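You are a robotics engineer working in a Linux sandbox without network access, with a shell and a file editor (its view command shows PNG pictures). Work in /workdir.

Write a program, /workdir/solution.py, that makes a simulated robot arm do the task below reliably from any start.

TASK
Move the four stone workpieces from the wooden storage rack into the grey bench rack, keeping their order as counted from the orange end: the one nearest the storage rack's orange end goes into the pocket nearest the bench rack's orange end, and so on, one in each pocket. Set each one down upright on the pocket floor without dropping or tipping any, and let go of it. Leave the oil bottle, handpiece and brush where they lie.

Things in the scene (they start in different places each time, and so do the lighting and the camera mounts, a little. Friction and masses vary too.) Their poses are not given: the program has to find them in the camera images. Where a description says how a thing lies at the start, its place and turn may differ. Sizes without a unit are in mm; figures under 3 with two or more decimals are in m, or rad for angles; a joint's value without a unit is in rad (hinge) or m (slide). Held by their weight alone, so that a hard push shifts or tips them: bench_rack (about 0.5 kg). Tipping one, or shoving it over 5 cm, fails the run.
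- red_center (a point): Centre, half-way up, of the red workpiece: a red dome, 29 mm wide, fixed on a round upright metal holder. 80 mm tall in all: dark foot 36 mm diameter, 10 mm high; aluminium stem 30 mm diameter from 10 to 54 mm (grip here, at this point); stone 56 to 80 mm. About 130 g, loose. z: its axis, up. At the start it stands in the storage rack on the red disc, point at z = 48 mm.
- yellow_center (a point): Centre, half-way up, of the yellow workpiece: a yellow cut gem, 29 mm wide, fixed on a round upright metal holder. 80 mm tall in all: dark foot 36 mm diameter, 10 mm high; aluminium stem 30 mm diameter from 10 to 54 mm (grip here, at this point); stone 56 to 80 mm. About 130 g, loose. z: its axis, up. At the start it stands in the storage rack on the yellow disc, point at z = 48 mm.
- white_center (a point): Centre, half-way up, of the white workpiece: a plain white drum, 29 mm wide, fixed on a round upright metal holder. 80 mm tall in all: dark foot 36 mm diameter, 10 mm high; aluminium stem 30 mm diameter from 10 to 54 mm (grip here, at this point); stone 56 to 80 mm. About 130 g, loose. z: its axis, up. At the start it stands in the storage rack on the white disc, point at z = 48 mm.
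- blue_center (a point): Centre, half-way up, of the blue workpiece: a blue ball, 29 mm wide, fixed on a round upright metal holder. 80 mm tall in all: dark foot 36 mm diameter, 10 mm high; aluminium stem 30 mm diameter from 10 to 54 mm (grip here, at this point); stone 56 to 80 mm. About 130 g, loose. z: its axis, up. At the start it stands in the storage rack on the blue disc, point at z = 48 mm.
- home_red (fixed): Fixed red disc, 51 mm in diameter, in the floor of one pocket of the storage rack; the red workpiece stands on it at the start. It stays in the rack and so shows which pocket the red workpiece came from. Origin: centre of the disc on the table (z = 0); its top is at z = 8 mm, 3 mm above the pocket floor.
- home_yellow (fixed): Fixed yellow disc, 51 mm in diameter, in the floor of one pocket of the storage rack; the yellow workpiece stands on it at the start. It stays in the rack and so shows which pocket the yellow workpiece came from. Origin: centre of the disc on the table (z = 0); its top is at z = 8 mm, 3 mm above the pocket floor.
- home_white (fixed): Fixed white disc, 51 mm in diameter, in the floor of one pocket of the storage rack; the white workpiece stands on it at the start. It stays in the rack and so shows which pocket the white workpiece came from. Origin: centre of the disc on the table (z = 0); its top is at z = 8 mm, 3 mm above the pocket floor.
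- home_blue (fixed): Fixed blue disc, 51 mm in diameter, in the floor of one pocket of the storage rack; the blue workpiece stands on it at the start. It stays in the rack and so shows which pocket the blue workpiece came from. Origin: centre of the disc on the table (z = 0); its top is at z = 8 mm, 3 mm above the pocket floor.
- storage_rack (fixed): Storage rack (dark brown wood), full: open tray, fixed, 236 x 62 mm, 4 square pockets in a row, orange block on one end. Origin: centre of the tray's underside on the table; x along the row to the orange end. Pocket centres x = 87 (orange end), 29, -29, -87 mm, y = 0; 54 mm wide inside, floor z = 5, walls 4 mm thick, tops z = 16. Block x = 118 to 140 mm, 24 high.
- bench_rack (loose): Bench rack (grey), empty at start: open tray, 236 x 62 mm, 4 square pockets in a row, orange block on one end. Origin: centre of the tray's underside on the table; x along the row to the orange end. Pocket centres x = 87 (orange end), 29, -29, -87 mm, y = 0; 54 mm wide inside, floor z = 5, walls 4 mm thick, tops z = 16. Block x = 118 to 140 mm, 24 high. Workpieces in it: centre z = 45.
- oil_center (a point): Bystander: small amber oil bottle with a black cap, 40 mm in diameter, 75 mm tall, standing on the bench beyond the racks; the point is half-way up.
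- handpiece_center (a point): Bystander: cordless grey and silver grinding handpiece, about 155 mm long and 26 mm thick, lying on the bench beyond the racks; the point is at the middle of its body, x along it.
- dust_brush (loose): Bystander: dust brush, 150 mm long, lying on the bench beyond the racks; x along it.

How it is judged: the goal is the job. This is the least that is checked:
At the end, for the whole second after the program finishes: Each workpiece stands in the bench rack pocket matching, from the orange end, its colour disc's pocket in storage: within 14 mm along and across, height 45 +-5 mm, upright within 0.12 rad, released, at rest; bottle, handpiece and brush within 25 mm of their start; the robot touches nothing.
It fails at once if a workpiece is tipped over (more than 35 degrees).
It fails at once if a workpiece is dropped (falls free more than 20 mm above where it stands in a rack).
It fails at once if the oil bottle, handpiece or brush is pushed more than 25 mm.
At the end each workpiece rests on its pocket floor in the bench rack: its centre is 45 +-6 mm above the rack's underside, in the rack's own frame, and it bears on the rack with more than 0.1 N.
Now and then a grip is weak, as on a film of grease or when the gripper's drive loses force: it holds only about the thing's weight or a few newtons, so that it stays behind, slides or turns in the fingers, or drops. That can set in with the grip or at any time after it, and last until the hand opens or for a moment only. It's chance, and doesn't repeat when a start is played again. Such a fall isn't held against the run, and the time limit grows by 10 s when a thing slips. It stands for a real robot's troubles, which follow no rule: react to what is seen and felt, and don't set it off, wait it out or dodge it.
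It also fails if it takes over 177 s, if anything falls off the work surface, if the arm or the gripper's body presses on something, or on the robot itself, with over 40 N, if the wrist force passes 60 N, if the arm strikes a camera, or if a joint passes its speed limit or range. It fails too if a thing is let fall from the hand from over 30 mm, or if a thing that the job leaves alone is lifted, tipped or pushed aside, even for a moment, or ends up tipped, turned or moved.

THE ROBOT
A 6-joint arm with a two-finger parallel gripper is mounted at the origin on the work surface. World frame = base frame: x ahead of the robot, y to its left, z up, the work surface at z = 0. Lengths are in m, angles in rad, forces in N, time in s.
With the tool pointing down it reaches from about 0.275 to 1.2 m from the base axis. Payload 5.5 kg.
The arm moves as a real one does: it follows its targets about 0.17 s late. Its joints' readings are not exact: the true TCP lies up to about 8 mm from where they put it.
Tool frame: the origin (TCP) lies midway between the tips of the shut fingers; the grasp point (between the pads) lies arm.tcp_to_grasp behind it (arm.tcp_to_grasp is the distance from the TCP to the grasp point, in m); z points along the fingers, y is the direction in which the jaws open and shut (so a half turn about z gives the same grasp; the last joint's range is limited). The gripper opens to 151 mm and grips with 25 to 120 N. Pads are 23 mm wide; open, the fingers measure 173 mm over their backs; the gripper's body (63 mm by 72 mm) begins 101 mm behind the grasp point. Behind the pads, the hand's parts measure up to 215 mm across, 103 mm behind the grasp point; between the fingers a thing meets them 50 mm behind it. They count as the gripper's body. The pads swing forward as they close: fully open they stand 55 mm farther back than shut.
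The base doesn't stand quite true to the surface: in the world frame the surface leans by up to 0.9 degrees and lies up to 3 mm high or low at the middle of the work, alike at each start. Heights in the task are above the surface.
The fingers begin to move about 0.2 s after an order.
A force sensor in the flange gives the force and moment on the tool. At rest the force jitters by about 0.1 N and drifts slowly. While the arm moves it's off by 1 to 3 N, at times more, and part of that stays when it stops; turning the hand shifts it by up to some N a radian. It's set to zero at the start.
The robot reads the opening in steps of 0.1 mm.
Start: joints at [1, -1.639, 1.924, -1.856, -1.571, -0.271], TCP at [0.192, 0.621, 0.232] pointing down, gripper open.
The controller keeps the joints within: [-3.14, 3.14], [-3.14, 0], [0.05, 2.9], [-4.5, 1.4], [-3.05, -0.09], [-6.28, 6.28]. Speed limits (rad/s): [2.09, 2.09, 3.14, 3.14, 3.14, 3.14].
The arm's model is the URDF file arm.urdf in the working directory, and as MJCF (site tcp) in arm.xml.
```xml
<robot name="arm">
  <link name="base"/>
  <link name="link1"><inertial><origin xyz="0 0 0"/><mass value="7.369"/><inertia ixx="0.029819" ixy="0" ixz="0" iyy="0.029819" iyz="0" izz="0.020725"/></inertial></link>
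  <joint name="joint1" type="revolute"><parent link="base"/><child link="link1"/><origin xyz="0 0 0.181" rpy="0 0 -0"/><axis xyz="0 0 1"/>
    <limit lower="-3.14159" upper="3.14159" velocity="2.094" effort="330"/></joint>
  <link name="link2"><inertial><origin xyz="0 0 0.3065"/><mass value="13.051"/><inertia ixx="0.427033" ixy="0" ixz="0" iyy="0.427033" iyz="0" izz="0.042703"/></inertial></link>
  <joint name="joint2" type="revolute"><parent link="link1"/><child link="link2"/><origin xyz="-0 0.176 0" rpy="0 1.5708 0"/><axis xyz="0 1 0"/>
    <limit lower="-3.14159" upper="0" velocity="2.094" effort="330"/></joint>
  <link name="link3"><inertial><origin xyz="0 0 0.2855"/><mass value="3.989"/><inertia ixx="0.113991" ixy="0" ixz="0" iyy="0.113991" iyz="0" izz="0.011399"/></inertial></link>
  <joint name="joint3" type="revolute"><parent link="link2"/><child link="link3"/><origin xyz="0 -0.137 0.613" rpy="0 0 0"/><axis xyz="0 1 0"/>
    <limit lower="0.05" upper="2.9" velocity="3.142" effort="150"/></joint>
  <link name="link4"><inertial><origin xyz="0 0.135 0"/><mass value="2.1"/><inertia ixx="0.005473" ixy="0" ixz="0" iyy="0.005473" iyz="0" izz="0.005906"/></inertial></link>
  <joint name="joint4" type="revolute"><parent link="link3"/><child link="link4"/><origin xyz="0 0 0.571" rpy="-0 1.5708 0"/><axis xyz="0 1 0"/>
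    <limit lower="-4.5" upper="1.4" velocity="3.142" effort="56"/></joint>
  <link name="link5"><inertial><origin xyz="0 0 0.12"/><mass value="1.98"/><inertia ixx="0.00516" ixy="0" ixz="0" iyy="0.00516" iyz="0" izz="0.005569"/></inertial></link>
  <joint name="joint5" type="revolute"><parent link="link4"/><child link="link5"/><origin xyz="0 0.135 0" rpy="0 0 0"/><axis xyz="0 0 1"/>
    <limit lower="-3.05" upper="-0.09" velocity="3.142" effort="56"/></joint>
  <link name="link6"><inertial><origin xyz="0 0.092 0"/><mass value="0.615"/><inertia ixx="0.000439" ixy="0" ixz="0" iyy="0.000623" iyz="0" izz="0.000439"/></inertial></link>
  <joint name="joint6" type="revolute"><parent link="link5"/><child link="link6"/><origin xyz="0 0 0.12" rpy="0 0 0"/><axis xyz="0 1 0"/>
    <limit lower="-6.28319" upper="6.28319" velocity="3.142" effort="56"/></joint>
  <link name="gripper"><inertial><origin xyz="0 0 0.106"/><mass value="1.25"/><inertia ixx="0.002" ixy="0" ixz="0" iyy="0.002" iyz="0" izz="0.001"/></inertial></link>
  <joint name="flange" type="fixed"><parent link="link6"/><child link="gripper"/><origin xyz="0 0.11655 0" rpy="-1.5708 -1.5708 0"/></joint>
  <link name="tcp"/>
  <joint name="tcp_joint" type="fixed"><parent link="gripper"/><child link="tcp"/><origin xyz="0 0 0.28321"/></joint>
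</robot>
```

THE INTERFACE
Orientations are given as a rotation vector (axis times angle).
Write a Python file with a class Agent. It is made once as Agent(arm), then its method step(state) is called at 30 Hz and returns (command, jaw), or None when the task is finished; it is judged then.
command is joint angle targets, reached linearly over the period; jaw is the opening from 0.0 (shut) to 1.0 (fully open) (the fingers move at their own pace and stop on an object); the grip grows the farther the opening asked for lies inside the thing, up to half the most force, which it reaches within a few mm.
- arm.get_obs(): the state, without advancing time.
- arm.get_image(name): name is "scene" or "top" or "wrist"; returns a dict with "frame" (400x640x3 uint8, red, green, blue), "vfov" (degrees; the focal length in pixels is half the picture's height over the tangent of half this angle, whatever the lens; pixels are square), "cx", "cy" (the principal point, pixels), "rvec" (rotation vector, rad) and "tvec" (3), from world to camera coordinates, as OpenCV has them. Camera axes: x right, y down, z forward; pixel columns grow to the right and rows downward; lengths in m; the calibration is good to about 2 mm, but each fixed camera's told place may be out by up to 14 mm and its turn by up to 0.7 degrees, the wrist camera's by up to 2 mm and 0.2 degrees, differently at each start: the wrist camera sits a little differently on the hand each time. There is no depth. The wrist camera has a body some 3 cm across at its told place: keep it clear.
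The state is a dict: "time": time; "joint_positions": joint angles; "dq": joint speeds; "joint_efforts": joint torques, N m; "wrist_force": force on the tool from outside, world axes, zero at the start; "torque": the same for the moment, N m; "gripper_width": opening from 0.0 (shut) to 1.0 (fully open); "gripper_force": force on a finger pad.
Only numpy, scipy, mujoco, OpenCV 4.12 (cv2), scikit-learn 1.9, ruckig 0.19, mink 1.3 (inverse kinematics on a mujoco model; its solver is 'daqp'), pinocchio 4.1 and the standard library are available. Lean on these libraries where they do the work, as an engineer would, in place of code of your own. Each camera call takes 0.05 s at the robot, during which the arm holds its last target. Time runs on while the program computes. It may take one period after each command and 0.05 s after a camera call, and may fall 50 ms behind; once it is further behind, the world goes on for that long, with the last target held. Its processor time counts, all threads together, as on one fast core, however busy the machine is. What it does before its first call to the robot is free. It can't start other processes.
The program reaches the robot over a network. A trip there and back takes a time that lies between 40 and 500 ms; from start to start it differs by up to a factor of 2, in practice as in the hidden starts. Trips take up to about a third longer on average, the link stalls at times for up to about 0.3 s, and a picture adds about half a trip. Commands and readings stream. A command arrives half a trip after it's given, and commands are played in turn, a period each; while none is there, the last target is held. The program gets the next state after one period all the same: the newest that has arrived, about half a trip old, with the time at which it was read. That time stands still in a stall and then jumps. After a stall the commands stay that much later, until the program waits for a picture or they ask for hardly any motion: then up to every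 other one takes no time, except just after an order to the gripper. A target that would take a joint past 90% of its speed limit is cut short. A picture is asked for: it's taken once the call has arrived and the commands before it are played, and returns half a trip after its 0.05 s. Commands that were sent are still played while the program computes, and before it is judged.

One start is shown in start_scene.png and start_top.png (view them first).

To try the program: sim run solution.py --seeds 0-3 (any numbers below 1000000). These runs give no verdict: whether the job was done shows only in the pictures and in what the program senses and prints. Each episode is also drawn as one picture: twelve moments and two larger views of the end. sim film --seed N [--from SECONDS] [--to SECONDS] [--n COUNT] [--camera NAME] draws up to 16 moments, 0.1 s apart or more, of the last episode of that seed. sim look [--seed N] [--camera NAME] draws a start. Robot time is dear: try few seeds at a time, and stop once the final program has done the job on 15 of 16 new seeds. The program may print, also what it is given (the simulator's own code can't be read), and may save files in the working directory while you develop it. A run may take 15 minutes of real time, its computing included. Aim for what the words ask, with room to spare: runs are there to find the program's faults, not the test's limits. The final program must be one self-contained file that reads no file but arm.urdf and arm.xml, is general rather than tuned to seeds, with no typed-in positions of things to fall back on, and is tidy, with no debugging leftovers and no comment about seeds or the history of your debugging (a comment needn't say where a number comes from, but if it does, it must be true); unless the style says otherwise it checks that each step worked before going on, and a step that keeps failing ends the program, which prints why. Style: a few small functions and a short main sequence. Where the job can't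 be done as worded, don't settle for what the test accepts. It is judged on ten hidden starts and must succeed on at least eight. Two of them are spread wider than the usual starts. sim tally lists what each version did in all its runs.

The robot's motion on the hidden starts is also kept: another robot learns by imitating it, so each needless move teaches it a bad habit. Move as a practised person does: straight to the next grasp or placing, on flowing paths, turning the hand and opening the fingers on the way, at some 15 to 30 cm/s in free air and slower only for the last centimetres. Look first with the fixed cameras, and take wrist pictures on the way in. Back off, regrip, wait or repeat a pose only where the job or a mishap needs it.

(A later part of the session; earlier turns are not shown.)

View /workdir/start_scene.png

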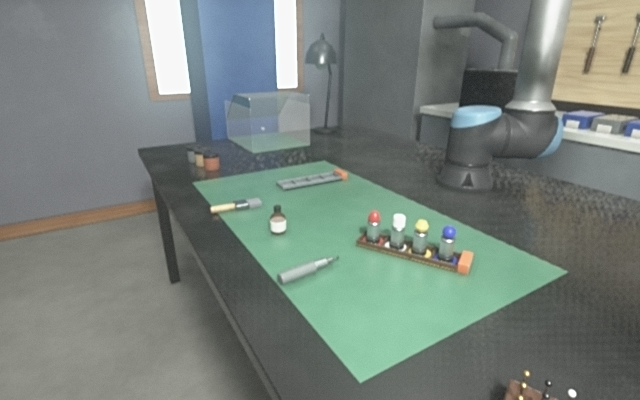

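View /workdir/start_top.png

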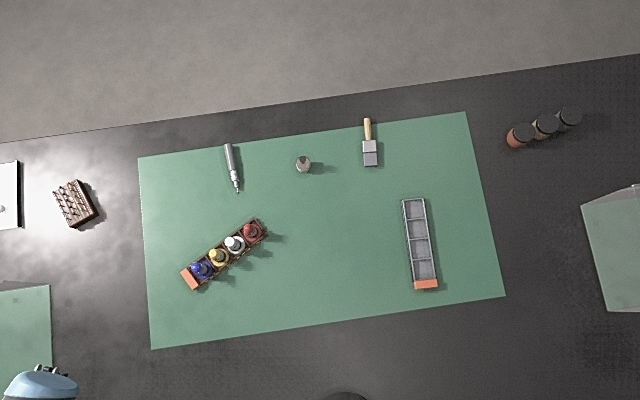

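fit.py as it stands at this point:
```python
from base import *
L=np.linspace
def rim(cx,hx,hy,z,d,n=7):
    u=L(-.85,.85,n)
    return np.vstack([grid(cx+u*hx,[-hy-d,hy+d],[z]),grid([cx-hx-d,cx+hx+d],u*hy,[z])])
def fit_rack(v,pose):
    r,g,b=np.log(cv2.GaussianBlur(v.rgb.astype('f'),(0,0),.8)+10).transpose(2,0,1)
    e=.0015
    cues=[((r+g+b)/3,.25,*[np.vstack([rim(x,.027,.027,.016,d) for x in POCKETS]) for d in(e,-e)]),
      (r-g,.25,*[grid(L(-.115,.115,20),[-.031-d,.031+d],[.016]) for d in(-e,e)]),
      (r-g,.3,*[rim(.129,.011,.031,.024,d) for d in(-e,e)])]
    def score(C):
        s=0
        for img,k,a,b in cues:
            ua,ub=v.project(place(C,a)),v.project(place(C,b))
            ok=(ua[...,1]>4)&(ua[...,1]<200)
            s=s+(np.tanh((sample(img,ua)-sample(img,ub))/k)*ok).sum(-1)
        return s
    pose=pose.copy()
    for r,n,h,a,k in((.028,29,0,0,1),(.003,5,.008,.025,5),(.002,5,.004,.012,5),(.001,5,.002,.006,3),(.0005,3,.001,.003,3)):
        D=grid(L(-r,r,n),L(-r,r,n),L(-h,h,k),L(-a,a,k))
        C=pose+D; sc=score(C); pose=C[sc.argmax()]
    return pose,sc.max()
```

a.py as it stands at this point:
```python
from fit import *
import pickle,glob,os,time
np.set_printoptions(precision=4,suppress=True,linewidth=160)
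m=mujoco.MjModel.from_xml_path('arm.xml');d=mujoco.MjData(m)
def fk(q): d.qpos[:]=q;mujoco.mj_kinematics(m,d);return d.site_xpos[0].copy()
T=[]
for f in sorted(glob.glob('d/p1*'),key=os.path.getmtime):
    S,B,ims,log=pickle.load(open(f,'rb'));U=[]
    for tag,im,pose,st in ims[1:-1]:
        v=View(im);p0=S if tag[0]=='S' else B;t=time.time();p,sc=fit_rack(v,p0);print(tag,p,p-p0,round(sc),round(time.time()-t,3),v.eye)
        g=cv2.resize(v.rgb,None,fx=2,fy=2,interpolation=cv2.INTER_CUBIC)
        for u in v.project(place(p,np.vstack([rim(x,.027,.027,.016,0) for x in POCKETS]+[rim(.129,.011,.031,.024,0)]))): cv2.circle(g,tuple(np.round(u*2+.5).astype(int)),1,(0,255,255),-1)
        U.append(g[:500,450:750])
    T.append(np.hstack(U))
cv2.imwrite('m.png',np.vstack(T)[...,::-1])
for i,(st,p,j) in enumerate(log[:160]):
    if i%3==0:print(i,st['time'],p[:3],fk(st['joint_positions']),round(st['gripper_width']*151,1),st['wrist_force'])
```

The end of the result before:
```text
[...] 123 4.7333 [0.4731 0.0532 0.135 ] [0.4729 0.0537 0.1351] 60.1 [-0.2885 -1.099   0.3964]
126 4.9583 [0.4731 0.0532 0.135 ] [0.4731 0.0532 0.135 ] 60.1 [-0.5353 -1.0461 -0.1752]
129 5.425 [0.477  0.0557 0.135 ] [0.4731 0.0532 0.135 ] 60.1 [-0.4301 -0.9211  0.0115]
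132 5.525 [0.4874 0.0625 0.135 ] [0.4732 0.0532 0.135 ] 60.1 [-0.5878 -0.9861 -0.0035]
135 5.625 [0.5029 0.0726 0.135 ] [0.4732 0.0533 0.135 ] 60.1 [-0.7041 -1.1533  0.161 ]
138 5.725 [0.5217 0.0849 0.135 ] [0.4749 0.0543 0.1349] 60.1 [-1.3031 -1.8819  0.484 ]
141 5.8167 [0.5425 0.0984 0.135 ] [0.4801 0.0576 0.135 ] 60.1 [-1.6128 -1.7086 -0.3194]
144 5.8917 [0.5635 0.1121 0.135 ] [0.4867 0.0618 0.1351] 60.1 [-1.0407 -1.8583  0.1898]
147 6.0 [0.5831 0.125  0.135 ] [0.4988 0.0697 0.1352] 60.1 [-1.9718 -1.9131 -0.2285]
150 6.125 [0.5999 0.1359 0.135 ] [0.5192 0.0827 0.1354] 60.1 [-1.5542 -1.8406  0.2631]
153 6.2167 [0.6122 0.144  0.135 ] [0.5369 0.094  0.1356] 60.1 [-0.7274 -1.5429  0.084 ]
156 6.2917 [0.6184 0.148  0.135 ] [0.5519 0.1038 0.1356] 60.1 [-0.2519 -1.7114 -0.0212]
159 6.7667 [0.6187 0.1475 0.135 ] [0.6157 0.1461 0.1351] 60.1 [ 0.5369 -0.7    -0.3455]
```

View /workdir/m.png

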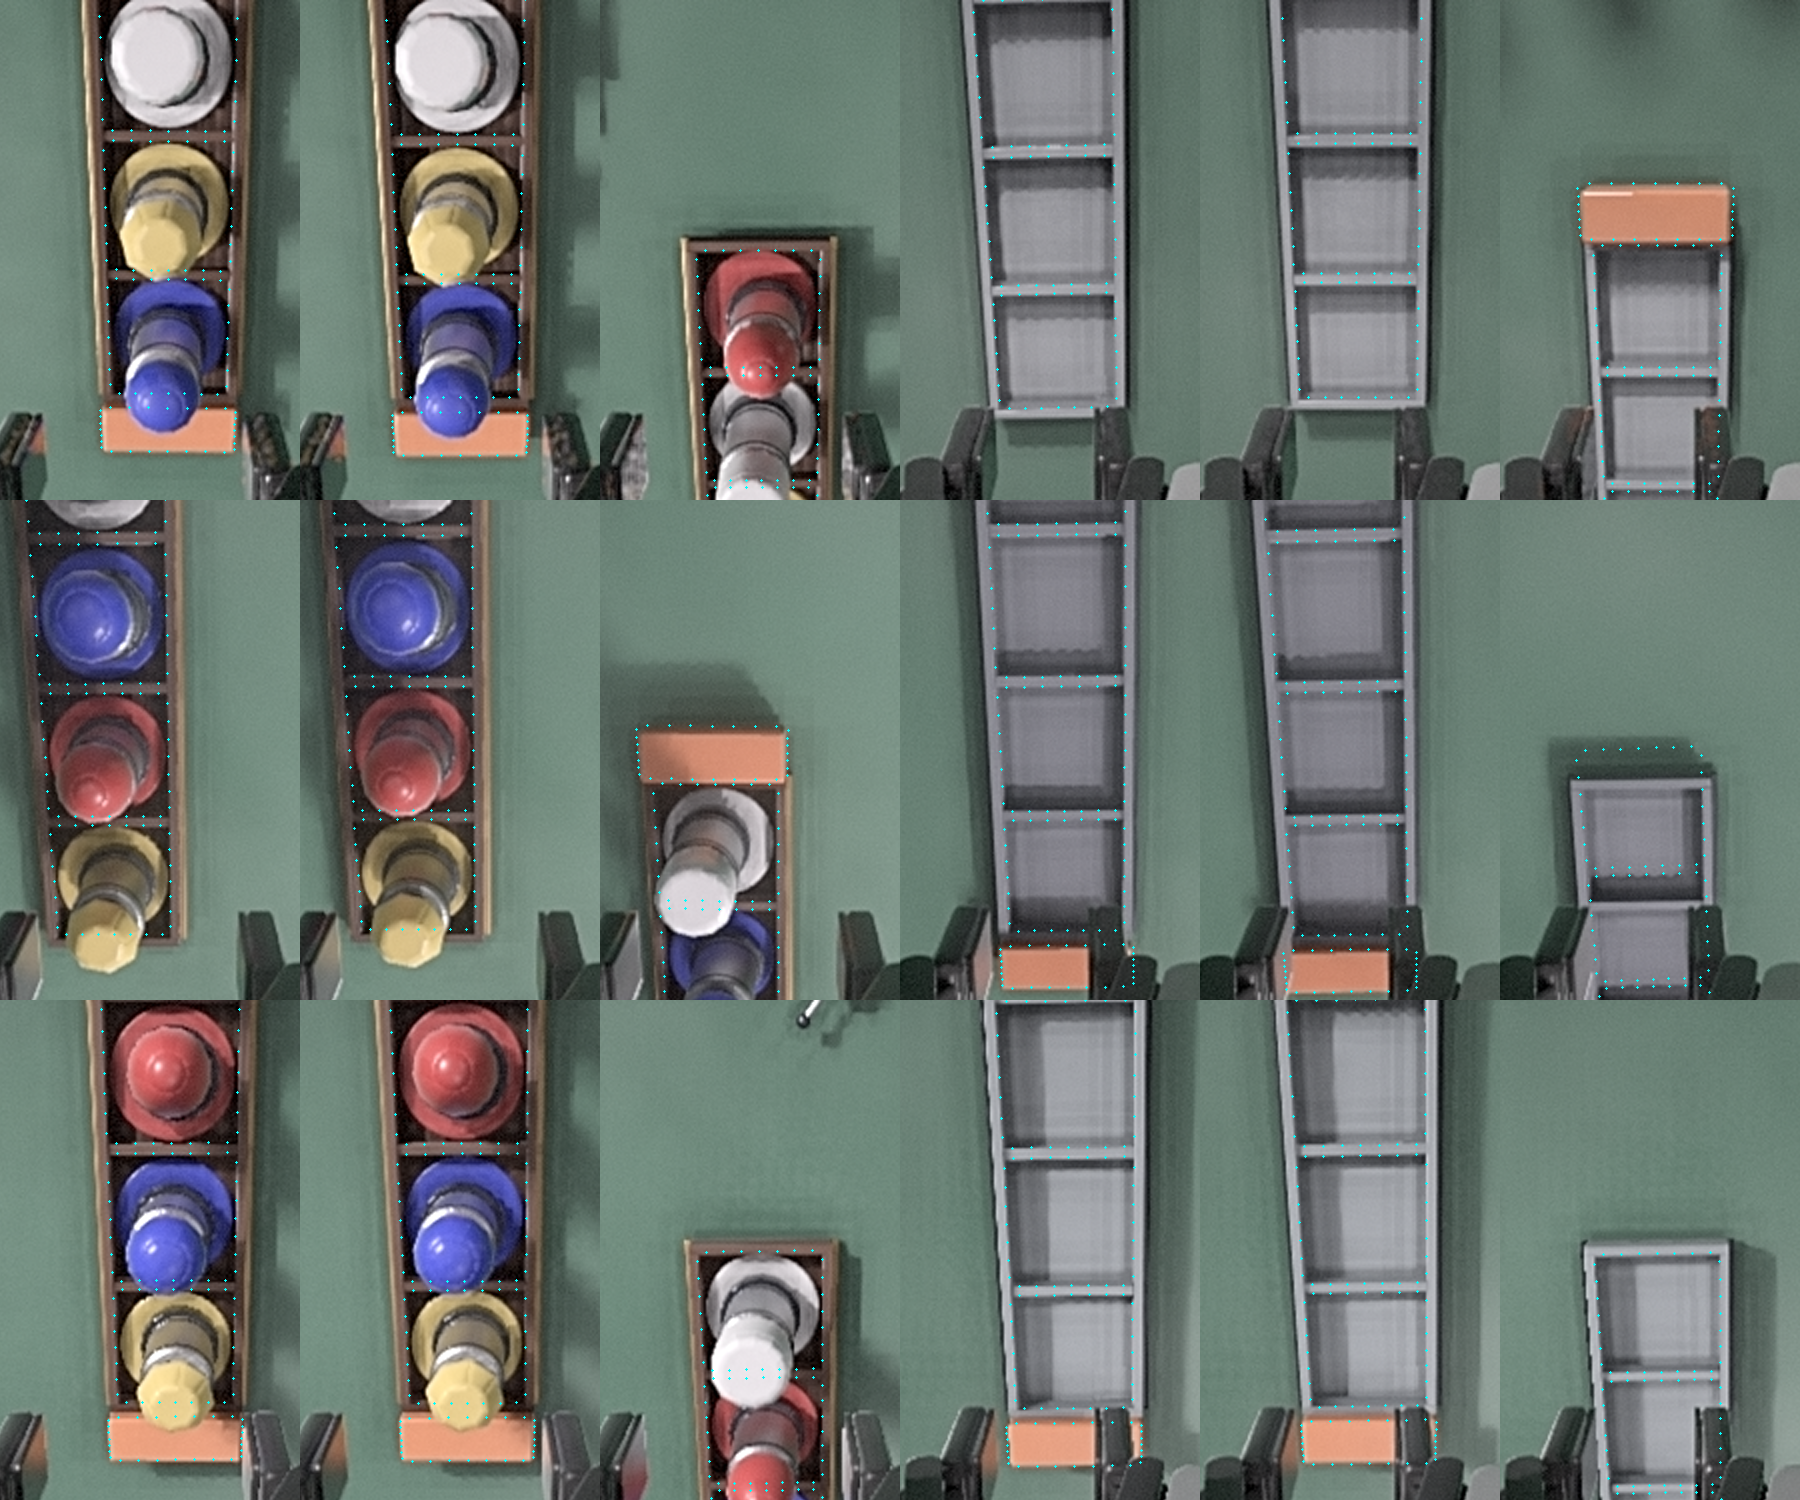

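```bash
cd /workdir; (cat base.py; tail -n +2 fit.py; sed -n '/^import pickle/,/def main/p' probe1.py; cat <<'E'
        try: yield from s.job()
        finally: pickle.dump((s.S,s.B,s.ims,s.log),open('d/p2_%d.pkl'%(int(s.ims[0][1]['frame'].sum())),'wb'))
    def z(s):
        d=mujoco.MjData(s.m);d.qpos[:]=s.st['joint_positions'];mujoco.mj_kinematics(s.m,d);return d.site_xpos[0][2]
    def job(s):
        s.cfg.update(s.st['joint_positions']);T=s.cfg.get_transform_frame_to_world('tcp','site');R=T.rotation().as_matrix()
        s.pose=np.append(T.translation(),np.arctan2(R[1,0],R[0,0]))
        s.pic('top','top');r=sorted(find_racks(View(s.ims[0][1]))[:2],key=lambda o:-o[2]);S,B=r[0][1],r[1][1]
        near=lambda a,b:b+(a-b+np.pi/2)%np.pi-np.pi/2
        yS=near(S[3],s.pose[3]);yB=near(B[3],yS)
        order=[3,2,1,0] if np.cos(yB-B[3])>0 else [0,1,2,3]
        at=lambda rk,k,z,y:[*place(rk,[POCKETS[k],0,z-.0195])[0],y]
        for n,k in enumerate(order):
            yield from s.move(at(S,k,.16,yS)); s.pic('S')
            if n==0:
                S1,sc=fit_rack(View(s.ims[-1][1]),S);print(S1-S,sc)
                if sc<55:
                    yield from s.move(at(S,3-k,.16,yS)); s.pic('S');S1,sc=fit_rack(View(s.ims[-1][1]),S);print(S1-S,sc)
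                B[:3]+=(S1-S)[:3];S=S1
                s.jaw=.056/.151
                yield from s.move(at(S,k,.13,yS))
            s.S,s.B=S,B
            yield from s.move(at(S,k,.048,yS),.15)
            s.jaw=[.029,.028,.0295,.027][n]/.151
            yield from s.wait(1.); s.pic('G'); print(s.st['time'],'grip',s.st['gripper_width']*151,s.st['gripper_force'])
            yield from s.move(at(S,k,.15,yS))
            yield from s.move(at(B,k,.15,yB)); s.pic('B')
            print(s.st['time'],'carry',s.st['gripper_width']*151,s.st['gripper_force'])
            if s.st['gripper_force']<3: s.pic('top','top');return
            if n==0:
                B1,sc=fit_rack(View(s.ims[-1][1]),B);print(B1-B,sc);B=B1
            yield from s.move(at(B,k,.075,yB),.15); s.pic('L')
            yield from s.move(at(B,k,.049,yB),.05); yield from s.wait(.5)
            f0=s.st['wrist_force'][2]
            for i in range(100):
                yield s.cmd(s.pose-[0,0,.003*DT,0])
                if s.st['wrist_force'][2]-f0>2.5:break
            print(s.st['time'],'touch',s.z()+.0195-B[2])
            yield from s.wait(.4)
            s.jaw=.056/.151
            yield from s.wait(.6); s.pic('R')
            yield from s.move(at(B,k,.15,yB))
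        s.pic('E')
E
) > probe2.py; sim run probe2.py --seeds 3-4
```

```text
seed 3: ran (65.33 s, 0.11 s of it while the program computed)
  peaks (forces smoothed over 0.04 s; joint_speed as a share of its limit): {'wrist_N': 28.96, 'joint_speed': 0.25}
  printed:
    [ 0.005  0.009  0.013 -0.016] 51.632065
    [ 0.0015  0.006   0.008  -0.006 ] 76.62709
    10.4667 grip 29.414960212201596 12.794965356588364
    13.75 carry 29.414960212201596 12.483488023281097
    [ 0.0035  0.0065 -0.005   0.0095] 73.360886
    17.5833 touch 0.04759426135116372
    24.475 grip 28.734058355437668 25.659797627013177
    28.1833 carry 28.734058355437668 25.308112590573728
    31.3417 touch 0.048799046962718015
    38.7583 grip 29.687320954907165 6.844261586666107
    42.9417 carry 29.687320954907165 6.40901505947113
    46.0083 touch 0.049509391491177265
    53.9083 grip 28.18933687002653 38.39999993389526
    58.55 carry 28.053156498673744 37.87860034223755
    61.5583 touch 0.05076699428105856
seed 4: ran (58.48 s, 0.15 s of it while the program computed)
  peaks (forces smoothed over 0.04 s; joint_speed as a share of its limit): {'wrist_N': 34.16, 'joint_speed': 0.27}
  printed:
    [0.0125 0.004  0.001  0.022 ] 72.1554
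    6.05 grip 29.414960212201596 13.628564178943634
    9.6667 carry 29.414960212201596 13.303395062685013
    [ 0.003 -0.012 -0.005  0.028] 67.51991
    12.7417 touch 0.050291914903430865
    20.1 grip 28.870238726790454 27.954598068608902
    23.6583 carry 28.870238726790454 27.654438285680953
    26.7167 touch 0.04997658149152738
    33.8417 grip 29.687320954907165 7.072658389806747
    37.5 carry 29.687320954907165 6.799308434128761
    40.8333 touch 0.04938389010390053
    48.0083 grip 28.325517241379316 43.61691127996892
    51.2917 carry 28.325517241379316 43.337726653553545
    54.45 touch 0.049270922989302565
seed 3 drawn, picture: /workdir/pics/film_17_3.png
seed 4 drawn, picture: /workdir/pics/film_17_4.png
2 run
```

```bash
cd /workdir; python -c "import matplotlib" ; cat > a.py <<'E'
from fit import *
import pickle,glob,os,time
np.set_printoptions(precision=3,suppress=True,linewidth=160)
m=mujoco.MjModel.from_xml_path('arm.xml');d=mujoco.MjData(m)
def fk(q): d.qpos[:]=q;mujoco.mj_kinematics(m,d);return d.site_xpos[0].copy()
T=[]
for f in sorted(glob.glob('d/p2*'),key=os.path.getmtime):
    S,B,ims,log=pickle.load(open(f,'rb'))
    U=[im['frame'][:360,200:390] for tag,im,pose,st in ims[-21:-1]]
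    T+=[np.hstack(U[:10]),np.hstack(U[10:])]
cv2.imwrite('m.png',np.vstack(T)[...,::-1])
F=np.array([l[0]['wrist_force'][2] for l in log]);k=F.argmax()
for i in list(range(k-290,k-30,4))+list(range(k-30,k+45,2)):
    st,p,j=log[i];print(i,st['time'],round(p[2]*1e3,2),round(fk(st['joint_positions'])[2]*1e3,2),round(j*151,1),round(st['gripper_width']*151,1),round(st['gripper_force'],1),st['wrist_force'],st['torque'])
E
python a.py
```

View /workdir/m.png

```text
1338 51.1083 148.24 146.81 56.0 56.0 0.0 [-0.055 -0.968  0.042] [-0.114 -0.003 -0.007]
1342 51.2583 148.43 147.39 56.0 56.0 0.0 [ 0.397 -1.854 -0.487] [-0.132  0.019 -0.016]
1346 51.375 148.5 147.78 56.0 56.0 0.0 [ 0.35  -1.754 -0.525] [-0.136  0.015 -0.012]
1350 51.9 143.96 148.48 56.0 56.0 0.0 [ 0.452 -1.084 -0.617] [-0.083 -0.003 -0.011]
1354 52.0333 131.94 148.49 56.0 56.0 0.0 [ 0.419 -0.805 -0.641] [-0.068 -0.006 -0.017]
1358 52.175 114.84 147.64 56.0 56.0 0.0 [ 0.369 -0.537  0.169] [-0.06   0.    -0.004]
1362 52.3083 95.04 142.52 56.0 56.0 0.0 [ 0.2   -0.97   0.315] [-0.062  0.002 -0.003]
1366 52.4083 74.95 135.89 56.0 56.0 0.0 [-0.485 -1.035  0.395] [-0.065 -0.011 -0.009]
1370 52.5667 56.95 118.89 56.0 56.0 0.0 [ 0.397 -0.714 -0.08 ] [-0.073 -0.006 -0.011]
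1374 52.7 43.43 100.5 56.0 56.0 0.0 [ 1.122 -1.305  0.331] [-0.063 -0.01  -0.01 ]
1378 52.825 36.8 82.19 56.0 56.0 0.0 [ 0.606 -0.83  -0.316] [-0.07   0.001 -0.018]
1382 52.9667 36.5 62.84 27.0 56.0 0.0 [ 0.701 -0.619 -0.32 ] [-0.073 -0.01  -0.016]
1386 53.1083 36.5 47.78 27.0 56.0 0.0 [ 0.299 -1.26  -1.075] [-0.077 -0.001 -0.019]
1390 53.2333 36.5 40.21 27.0 56.0 0.0 [ 0.544 -0.875 -0.551] [-0.061 -0.008 -0.014]
1394 53.3667 36.5 37.44 27.0 53.4 0.0 [ 0.453 -0.744 -0.22 ] [-0.069 -0.023 -0.009]
1398 53.5 36.5 36.72 27.0 32.4 0.0 [ 0.462 -1.047 -0.887] [-0.066 -0.031 -0.008]
1402 53.6333 36.5 37.06 27.0 28.2 38.4 [-1.454  0.755  9.304] [ 0.597  0.759 -0.02 ]
1406 53.7583 36.5 37.05 27.0 28.2 38.4 [-1.748  0.9   10.083] [ 0.711  0.89  -0.017]
1410 53.9083 37.41 37.05 27.0 28.2 38.4 [-1.969  1.005 10.353] [ 0.738  0.92  -0.021]
1414 54.4167 55.74 37.05 27.0 28.2 38.4 [-1.826  1.039 10.367] [ 0.743  0.931 -0.02 ]
1418 54.5083 87.5 37.05 27.0 28.2 38.4 [-1.835  0.832 10.153] [ 0.715  0.902 -0.017]
1422 54.6583 119.26 39.42 27.0 28.1 37.9 [ 0.291 -0.792 -3.245] [-0.062 -0.002 -0.015]
1426 54.775 137.59 51.62 27.0 28.1 37.9 [ 1.155  0.163 -3.604] [-0.072 -0.002 -0.01 ]
1430 54.95 138.49 86.91 27.0 28.1 37.9 [ 0.989 -1.592 -1.374] [-0.085 -0.014 -0.007]
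1434 55.0583 138.44 110.47 27.0 28.1 37.9 [ 0.626 -1.2    0.274] [-0.076 -0.015 -0.012]
1438 55.2167 138.37 131.69 27.0 28.1 37.9 [ 0.87  -1.439 -0.277] [-0.117  0.001 -0.007]
1442 55.35 138.26 136.72 27.0 28.1 37.9 [ 0.107 -1.733 -0.627] [-0.141  0.006 -0.011]
1446 55.45 138.12 137.78 27.0 28.1 37.9 [-0.138 -1.169 -1.432] [-0.153  0.022 -0.001]
1450 55.5667 137.96 138.14 27.0 28.1 37.9 [ 0.708 -1.883 -1.485] [-0.159  0.004 -0.016]
1454 55.7417 137.78 138.14 27.0 28.1 37.9 [ 0.637 -1.95  -2.15 ] [-0.151  0.012 -0.016]
1458 55.8583 137.58 138.05 27.0 28.1 37.9 [ 0.611 -1.387 -1.921] [-0.139 -0.005 -0.019]
1462 56.0 137.36 137.9 27.0 28.1 37.9 [ 1.02  -2.116 -0.483] [-0.132 -0.006 -0.013]
1466 56.1167 137.12 137.75 27.0 28.1 37.9 [-0.15  -1.662 -2.179] [-0.131 -0.007 -0.009]
1470 56.275 136.88 137.52 27.0 28.1 37.9 [ 0.084 -1.276 -1.592] [-0.122 -0.001 -0.024]
1474 56.4083 136.62 137.31 27.0 28.1 37.9 [ 0.523 -1.256 -0.918] [-0.104 -0.015 -0.02 ]
1478 56.55 136.36 137.06 27.0 28.1 37.9 [-0.993  0.254 -1.001] [-0.092 -0.015 -0.015]
1482 56.675 136.1 136.85 27.0 28.1 37.9 [-0.555 -1.283 -1.139] [-0.088 -0.014 -0.014]
1486 56.8167 135.83 136.59 27.0 28.1 37.9 [ 0.356 -1.342 -2.151] [-0.082 -0.015 -0.018]
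1490 56.9417 135.57 136.37 27.0 28.1 37.9 [ 0.592 -1.373 -1.652] [-0.079 -0.02  -0.009]
1494 57.075 135.31 136.14 27.0 28.1 37.9 [ 0.337 -1.458 -1.661] [-0.061 -0.024 -0.008]
1498 57.2 135.06 135.91 27.0 28.1 37.9 [-0.208 -1.302 -0.538] [-0.056 -0.033 -0.007]
1502 57.35 134.82 135.65 27.0 28.1 37.9 [-1.235 -0.696 -1.196] [-0.041 -0.025 -0.01 ]
1506 57.4833 134.59 135.4 27.0 28.1 37.9 [ 0.713 -1.053 -2.316] [-0.038 -0.039 -0.02 ]
1510 57.6083 134.37 135.18 27.0 28.1 37.9 [-0.076 -0.458 -2.255] [-0.027 -0.029 -0.011]
1514 57.7333 134.17 134.94 27.0 28.1 37.9 [ 0.097 -1.172 -1.395] [-0.01  -0.023 -0.004]
1518 57.8667 133.99 134.71 27.0 28.1 37.9 [-0.14  -1.015 -2.069] [-0.    -0.038 -0.013]
1522 57.9917 133.84 134.49 27.0 28.1 37.9 [ 1.571 -0.35  -2.193] [-0.006 -0.035 -0.016]
1526 58.1417 133.71 134.24 27.0 28.1 37.9 [-0.167  0.154 -1.805] [ 0.012 -0.036 -0.007]
1530 58.2667 133.61 134.05 27.0 28.1 37.9 [-0.79  -1.107 -1.714] [ 0.019 -0.031 -0.007]
1534 58.4083 133.54 133.93 27.0 28.1 37.9 [-0.008 -0.503 -2.027] [ 0.026 -0.044 -0.013]
1538 58.5417 133.5 133.69 27.0 28.1 37.9 [ 0.398 -0.365 -1.277] [ 0.038 -0.048 -0.004]
1542 59.0917 131.75 133.38 27.0 28.1 37.9 [ 0.94  -0.784 -1.359] [-0.009 -0.039 -0.016]
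1546 59.225 119.81 133.37 27.0 28.1 37.9 [ 0.633 -0.598 -1.937] [-0.023 -0.032 -0.011]
1550 59.3583 101.1 133.36 27.0 28.1 37.9 [ 0.409 -0.983 -1.799] [-0.042 -0.02  -0.005]
1554 59.5 81.04 130.88 27.0 28.1 37.9 [ 0.493 -0.576 -0.116] [-0.025 -0.026 -0.006]
1558 59.625 65.04 121.82 27.0 28.1 37.9 [ 0.929  0.082 -0.272] [-0.021 -0.033 -0.008]
1562 59.7667 58.5 104.47 27.0 28.1 37.9 [-0.255 -1.104 -1.594] [-0.036 -0.009 -0.002]
1566 60.275 56.41 59.39 27.0 28.1 37.9 [ 0.088  0.16  -2.262] [-0.028 -0.022 -0.004]
1570 60.4 51.25 58.65 27.0 28.1 37.9 [ 0.037 -0.774 -2.108] [-0.033 -0.028 -0.005]
1574 60.5583 44.65 58.02 27.0 28.1 37.9 [ 0.327 -0.393 -1.203] [-0.026 -0.029 -0.001]
1578 60.6833 38.26 55.69 27.0 28.1 37.9 [ 0.208  0.009 -1.262] [-0.018 -0.031 -0.008]
1582 60.8167 33.71 50.9 27.0 28.1 37.9 [-0.262 -0.539 -0.984] [-0.028 -0.024  0.003]
1586 60.9417 32.5 45.18 27.0 28.1 37.9 [ 0.36  -0.476 -1.368] [-0.029 -0.016 -0.006]
1590 61.075 32.5 39.54 27.0 28.1 37.9 [ 0.322 -0.332 -0.906] [-0.027 -0.025  0.002]
1594 61.225 32.5 34.71 27.0 28.1 37.9 [ 0.629 -0.626 -1.517] [-0.028 -0.026 -0.006]
1598 61.325 32.5 34.33 27.0 28.1 40.2 [-4.151 -1.774 19.572] [-0.611  1.757 -0.02 ]
1600 61.35 32.5 34.31 27.0 28.1 40.4 [-4.608 -1.971 20.557] [-0.657  1.857 -0.021]
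1602 61.35 32.3 34.31 27.0 28.1 40.4 [-4.608 -1.971 20.557] [-0.657  1.857 -0.021]
1604 61.5583 32.2 34.27 27.0 28.1 40.8 [-5.068 -2.169 23.436] [-0.787  2.133 -0.019]
1606 61.625 32.2 34.26 27.0 28.1 40.8 [-5.387 -2.034 23.86 ] [-0.823  2.222 -0.019]
1608 61.6833 32.2 34.26 27.0 28.1 40.8 [-5.295 -2.27  23.899] [-0.831  2.254 -0.012]
1610 61.75 32.2 34.25 27.0 28.1 40.9 [-5.602 -2.148 24.462] [-0.863  2.338 -0.015]
1612 61.8083 32.2 34.23 27.0 28.1 41.1 [-6.559 -2.356 26.251] [-0.97   2.723 -0.018]
1614 61.85 32.2 34.22 27.0 28.1 41.2 [-7.182 -2.556 27.551] [-1.047  2.962 -0.019]
1616 61.9583 32.2 34.21 56.0 28.1 41.3 [-5.744 -2.144 26.775] [-0.903  2.482 -0.019]
1618 62.025 32.2 34.21 56.0 28.1 41.3 [-5.993 -2.25  27.362] [-0.949  2.625 -0.021]
1620 62.0917 32.2 34.21 56.0 28.1 41.3 [-6.291 -2.264 27.482] [-0.964  2.657 -0.015]
1622 62.15 32.2 34.2 56.0 28.1 41.3 [-6.272 -2.413 27.751] [-0.958  2.677 -0.011]
1624 62.2167 32.2 34.2 56.0 28.1 41.3 [-6.318 -2.212 27.707] [-0.965  2.686 -0.016]
1626 62.2917 32.2 34.21 56.0 28.1 41.3 [-6.241 -2.344 27.582] [-0.966  2.704 -0.019]
1628 62.3583 32.2 34.2 56.0 28.1 41.3 [-6.471 -2.279 27.872] [-0.97   2.701 -0.021]
1630 62.4083 32.2 33.41 56.0 34.5 0.0 [-0.161 -0.54  -1.103] [-0.042  0.031 -0.003]
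1632 62.4917 32.2 32.38 56.0 47.8 0.0 [-0.148 -0.163  0.208] [-0.028  0.005 -0.002]
1634 62.5417 33.1 32.26 56.0 55.2 0.0 [-0.28  -0.174  0.09 ] [-0.029 -0.01  -0.013]
1636 62.9583 39.7 32.2 56.0 56.0 0.0 [-0.078 -0.196 -0.022] [-0.017 -0.015  0.001]
1638 63.0167 51.31 32.2 56.0 56.0 0.0 [-0.309 -0.15   0.264] [-0.018 -0.015  0.003]
1640 63.125 66.24 32.2 56.0 56.0 0.0 [-0.302 -0.299  0.134] [-0.02  -0.011  0.003]
1642 63.1833 82.85 32.22 56.0 56.0 0.0 [-0.195 -0.316  0.01 ] [-0.023 -0.019 -0.006]
1644 63.2667 99.46 33.29 56.0 56.0 0.0 [ 0.301 -0.655 -1.325] [-0.024 -0.023 -0.006]
1646 63.325 114.39 36.27 56.0 56.0 0.0 [ 0.512 -0.595 -1.74 ] [-0.022 -0.024 -0.001]
1648 63.3917 126.0 42.22 56.0 56.0 0.0 [ 0.367 -0.588 -1.788] [-0.036 -0.02  -0.007]
1650 63.4583 132.6 51.66 56.0 56.0 0.0 [-0.094 -0.18  -1.053] [-0.032 -0.005 -0.005]
Traceback (most recent call last):
  File "<string>", line 1, in <module>
    import matplotlib
ModuleNotFoundError: No module named 'matplotlib'
Traceback (most recent call last):
  File "/workdir/a.py", line 14, in <module>
    st,p,j=log[i];print(i,st['time'],round(p[2]*1e3,2),round(fk(st['joint_positions'])[2]*1e3,2),round(j*151,1),round(st['gripper_width']*151,1),round(st['gripper_force'],1),st['wrist_force'],st['torque'])
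           ~~~^^^
IndexError: list index out of range
```

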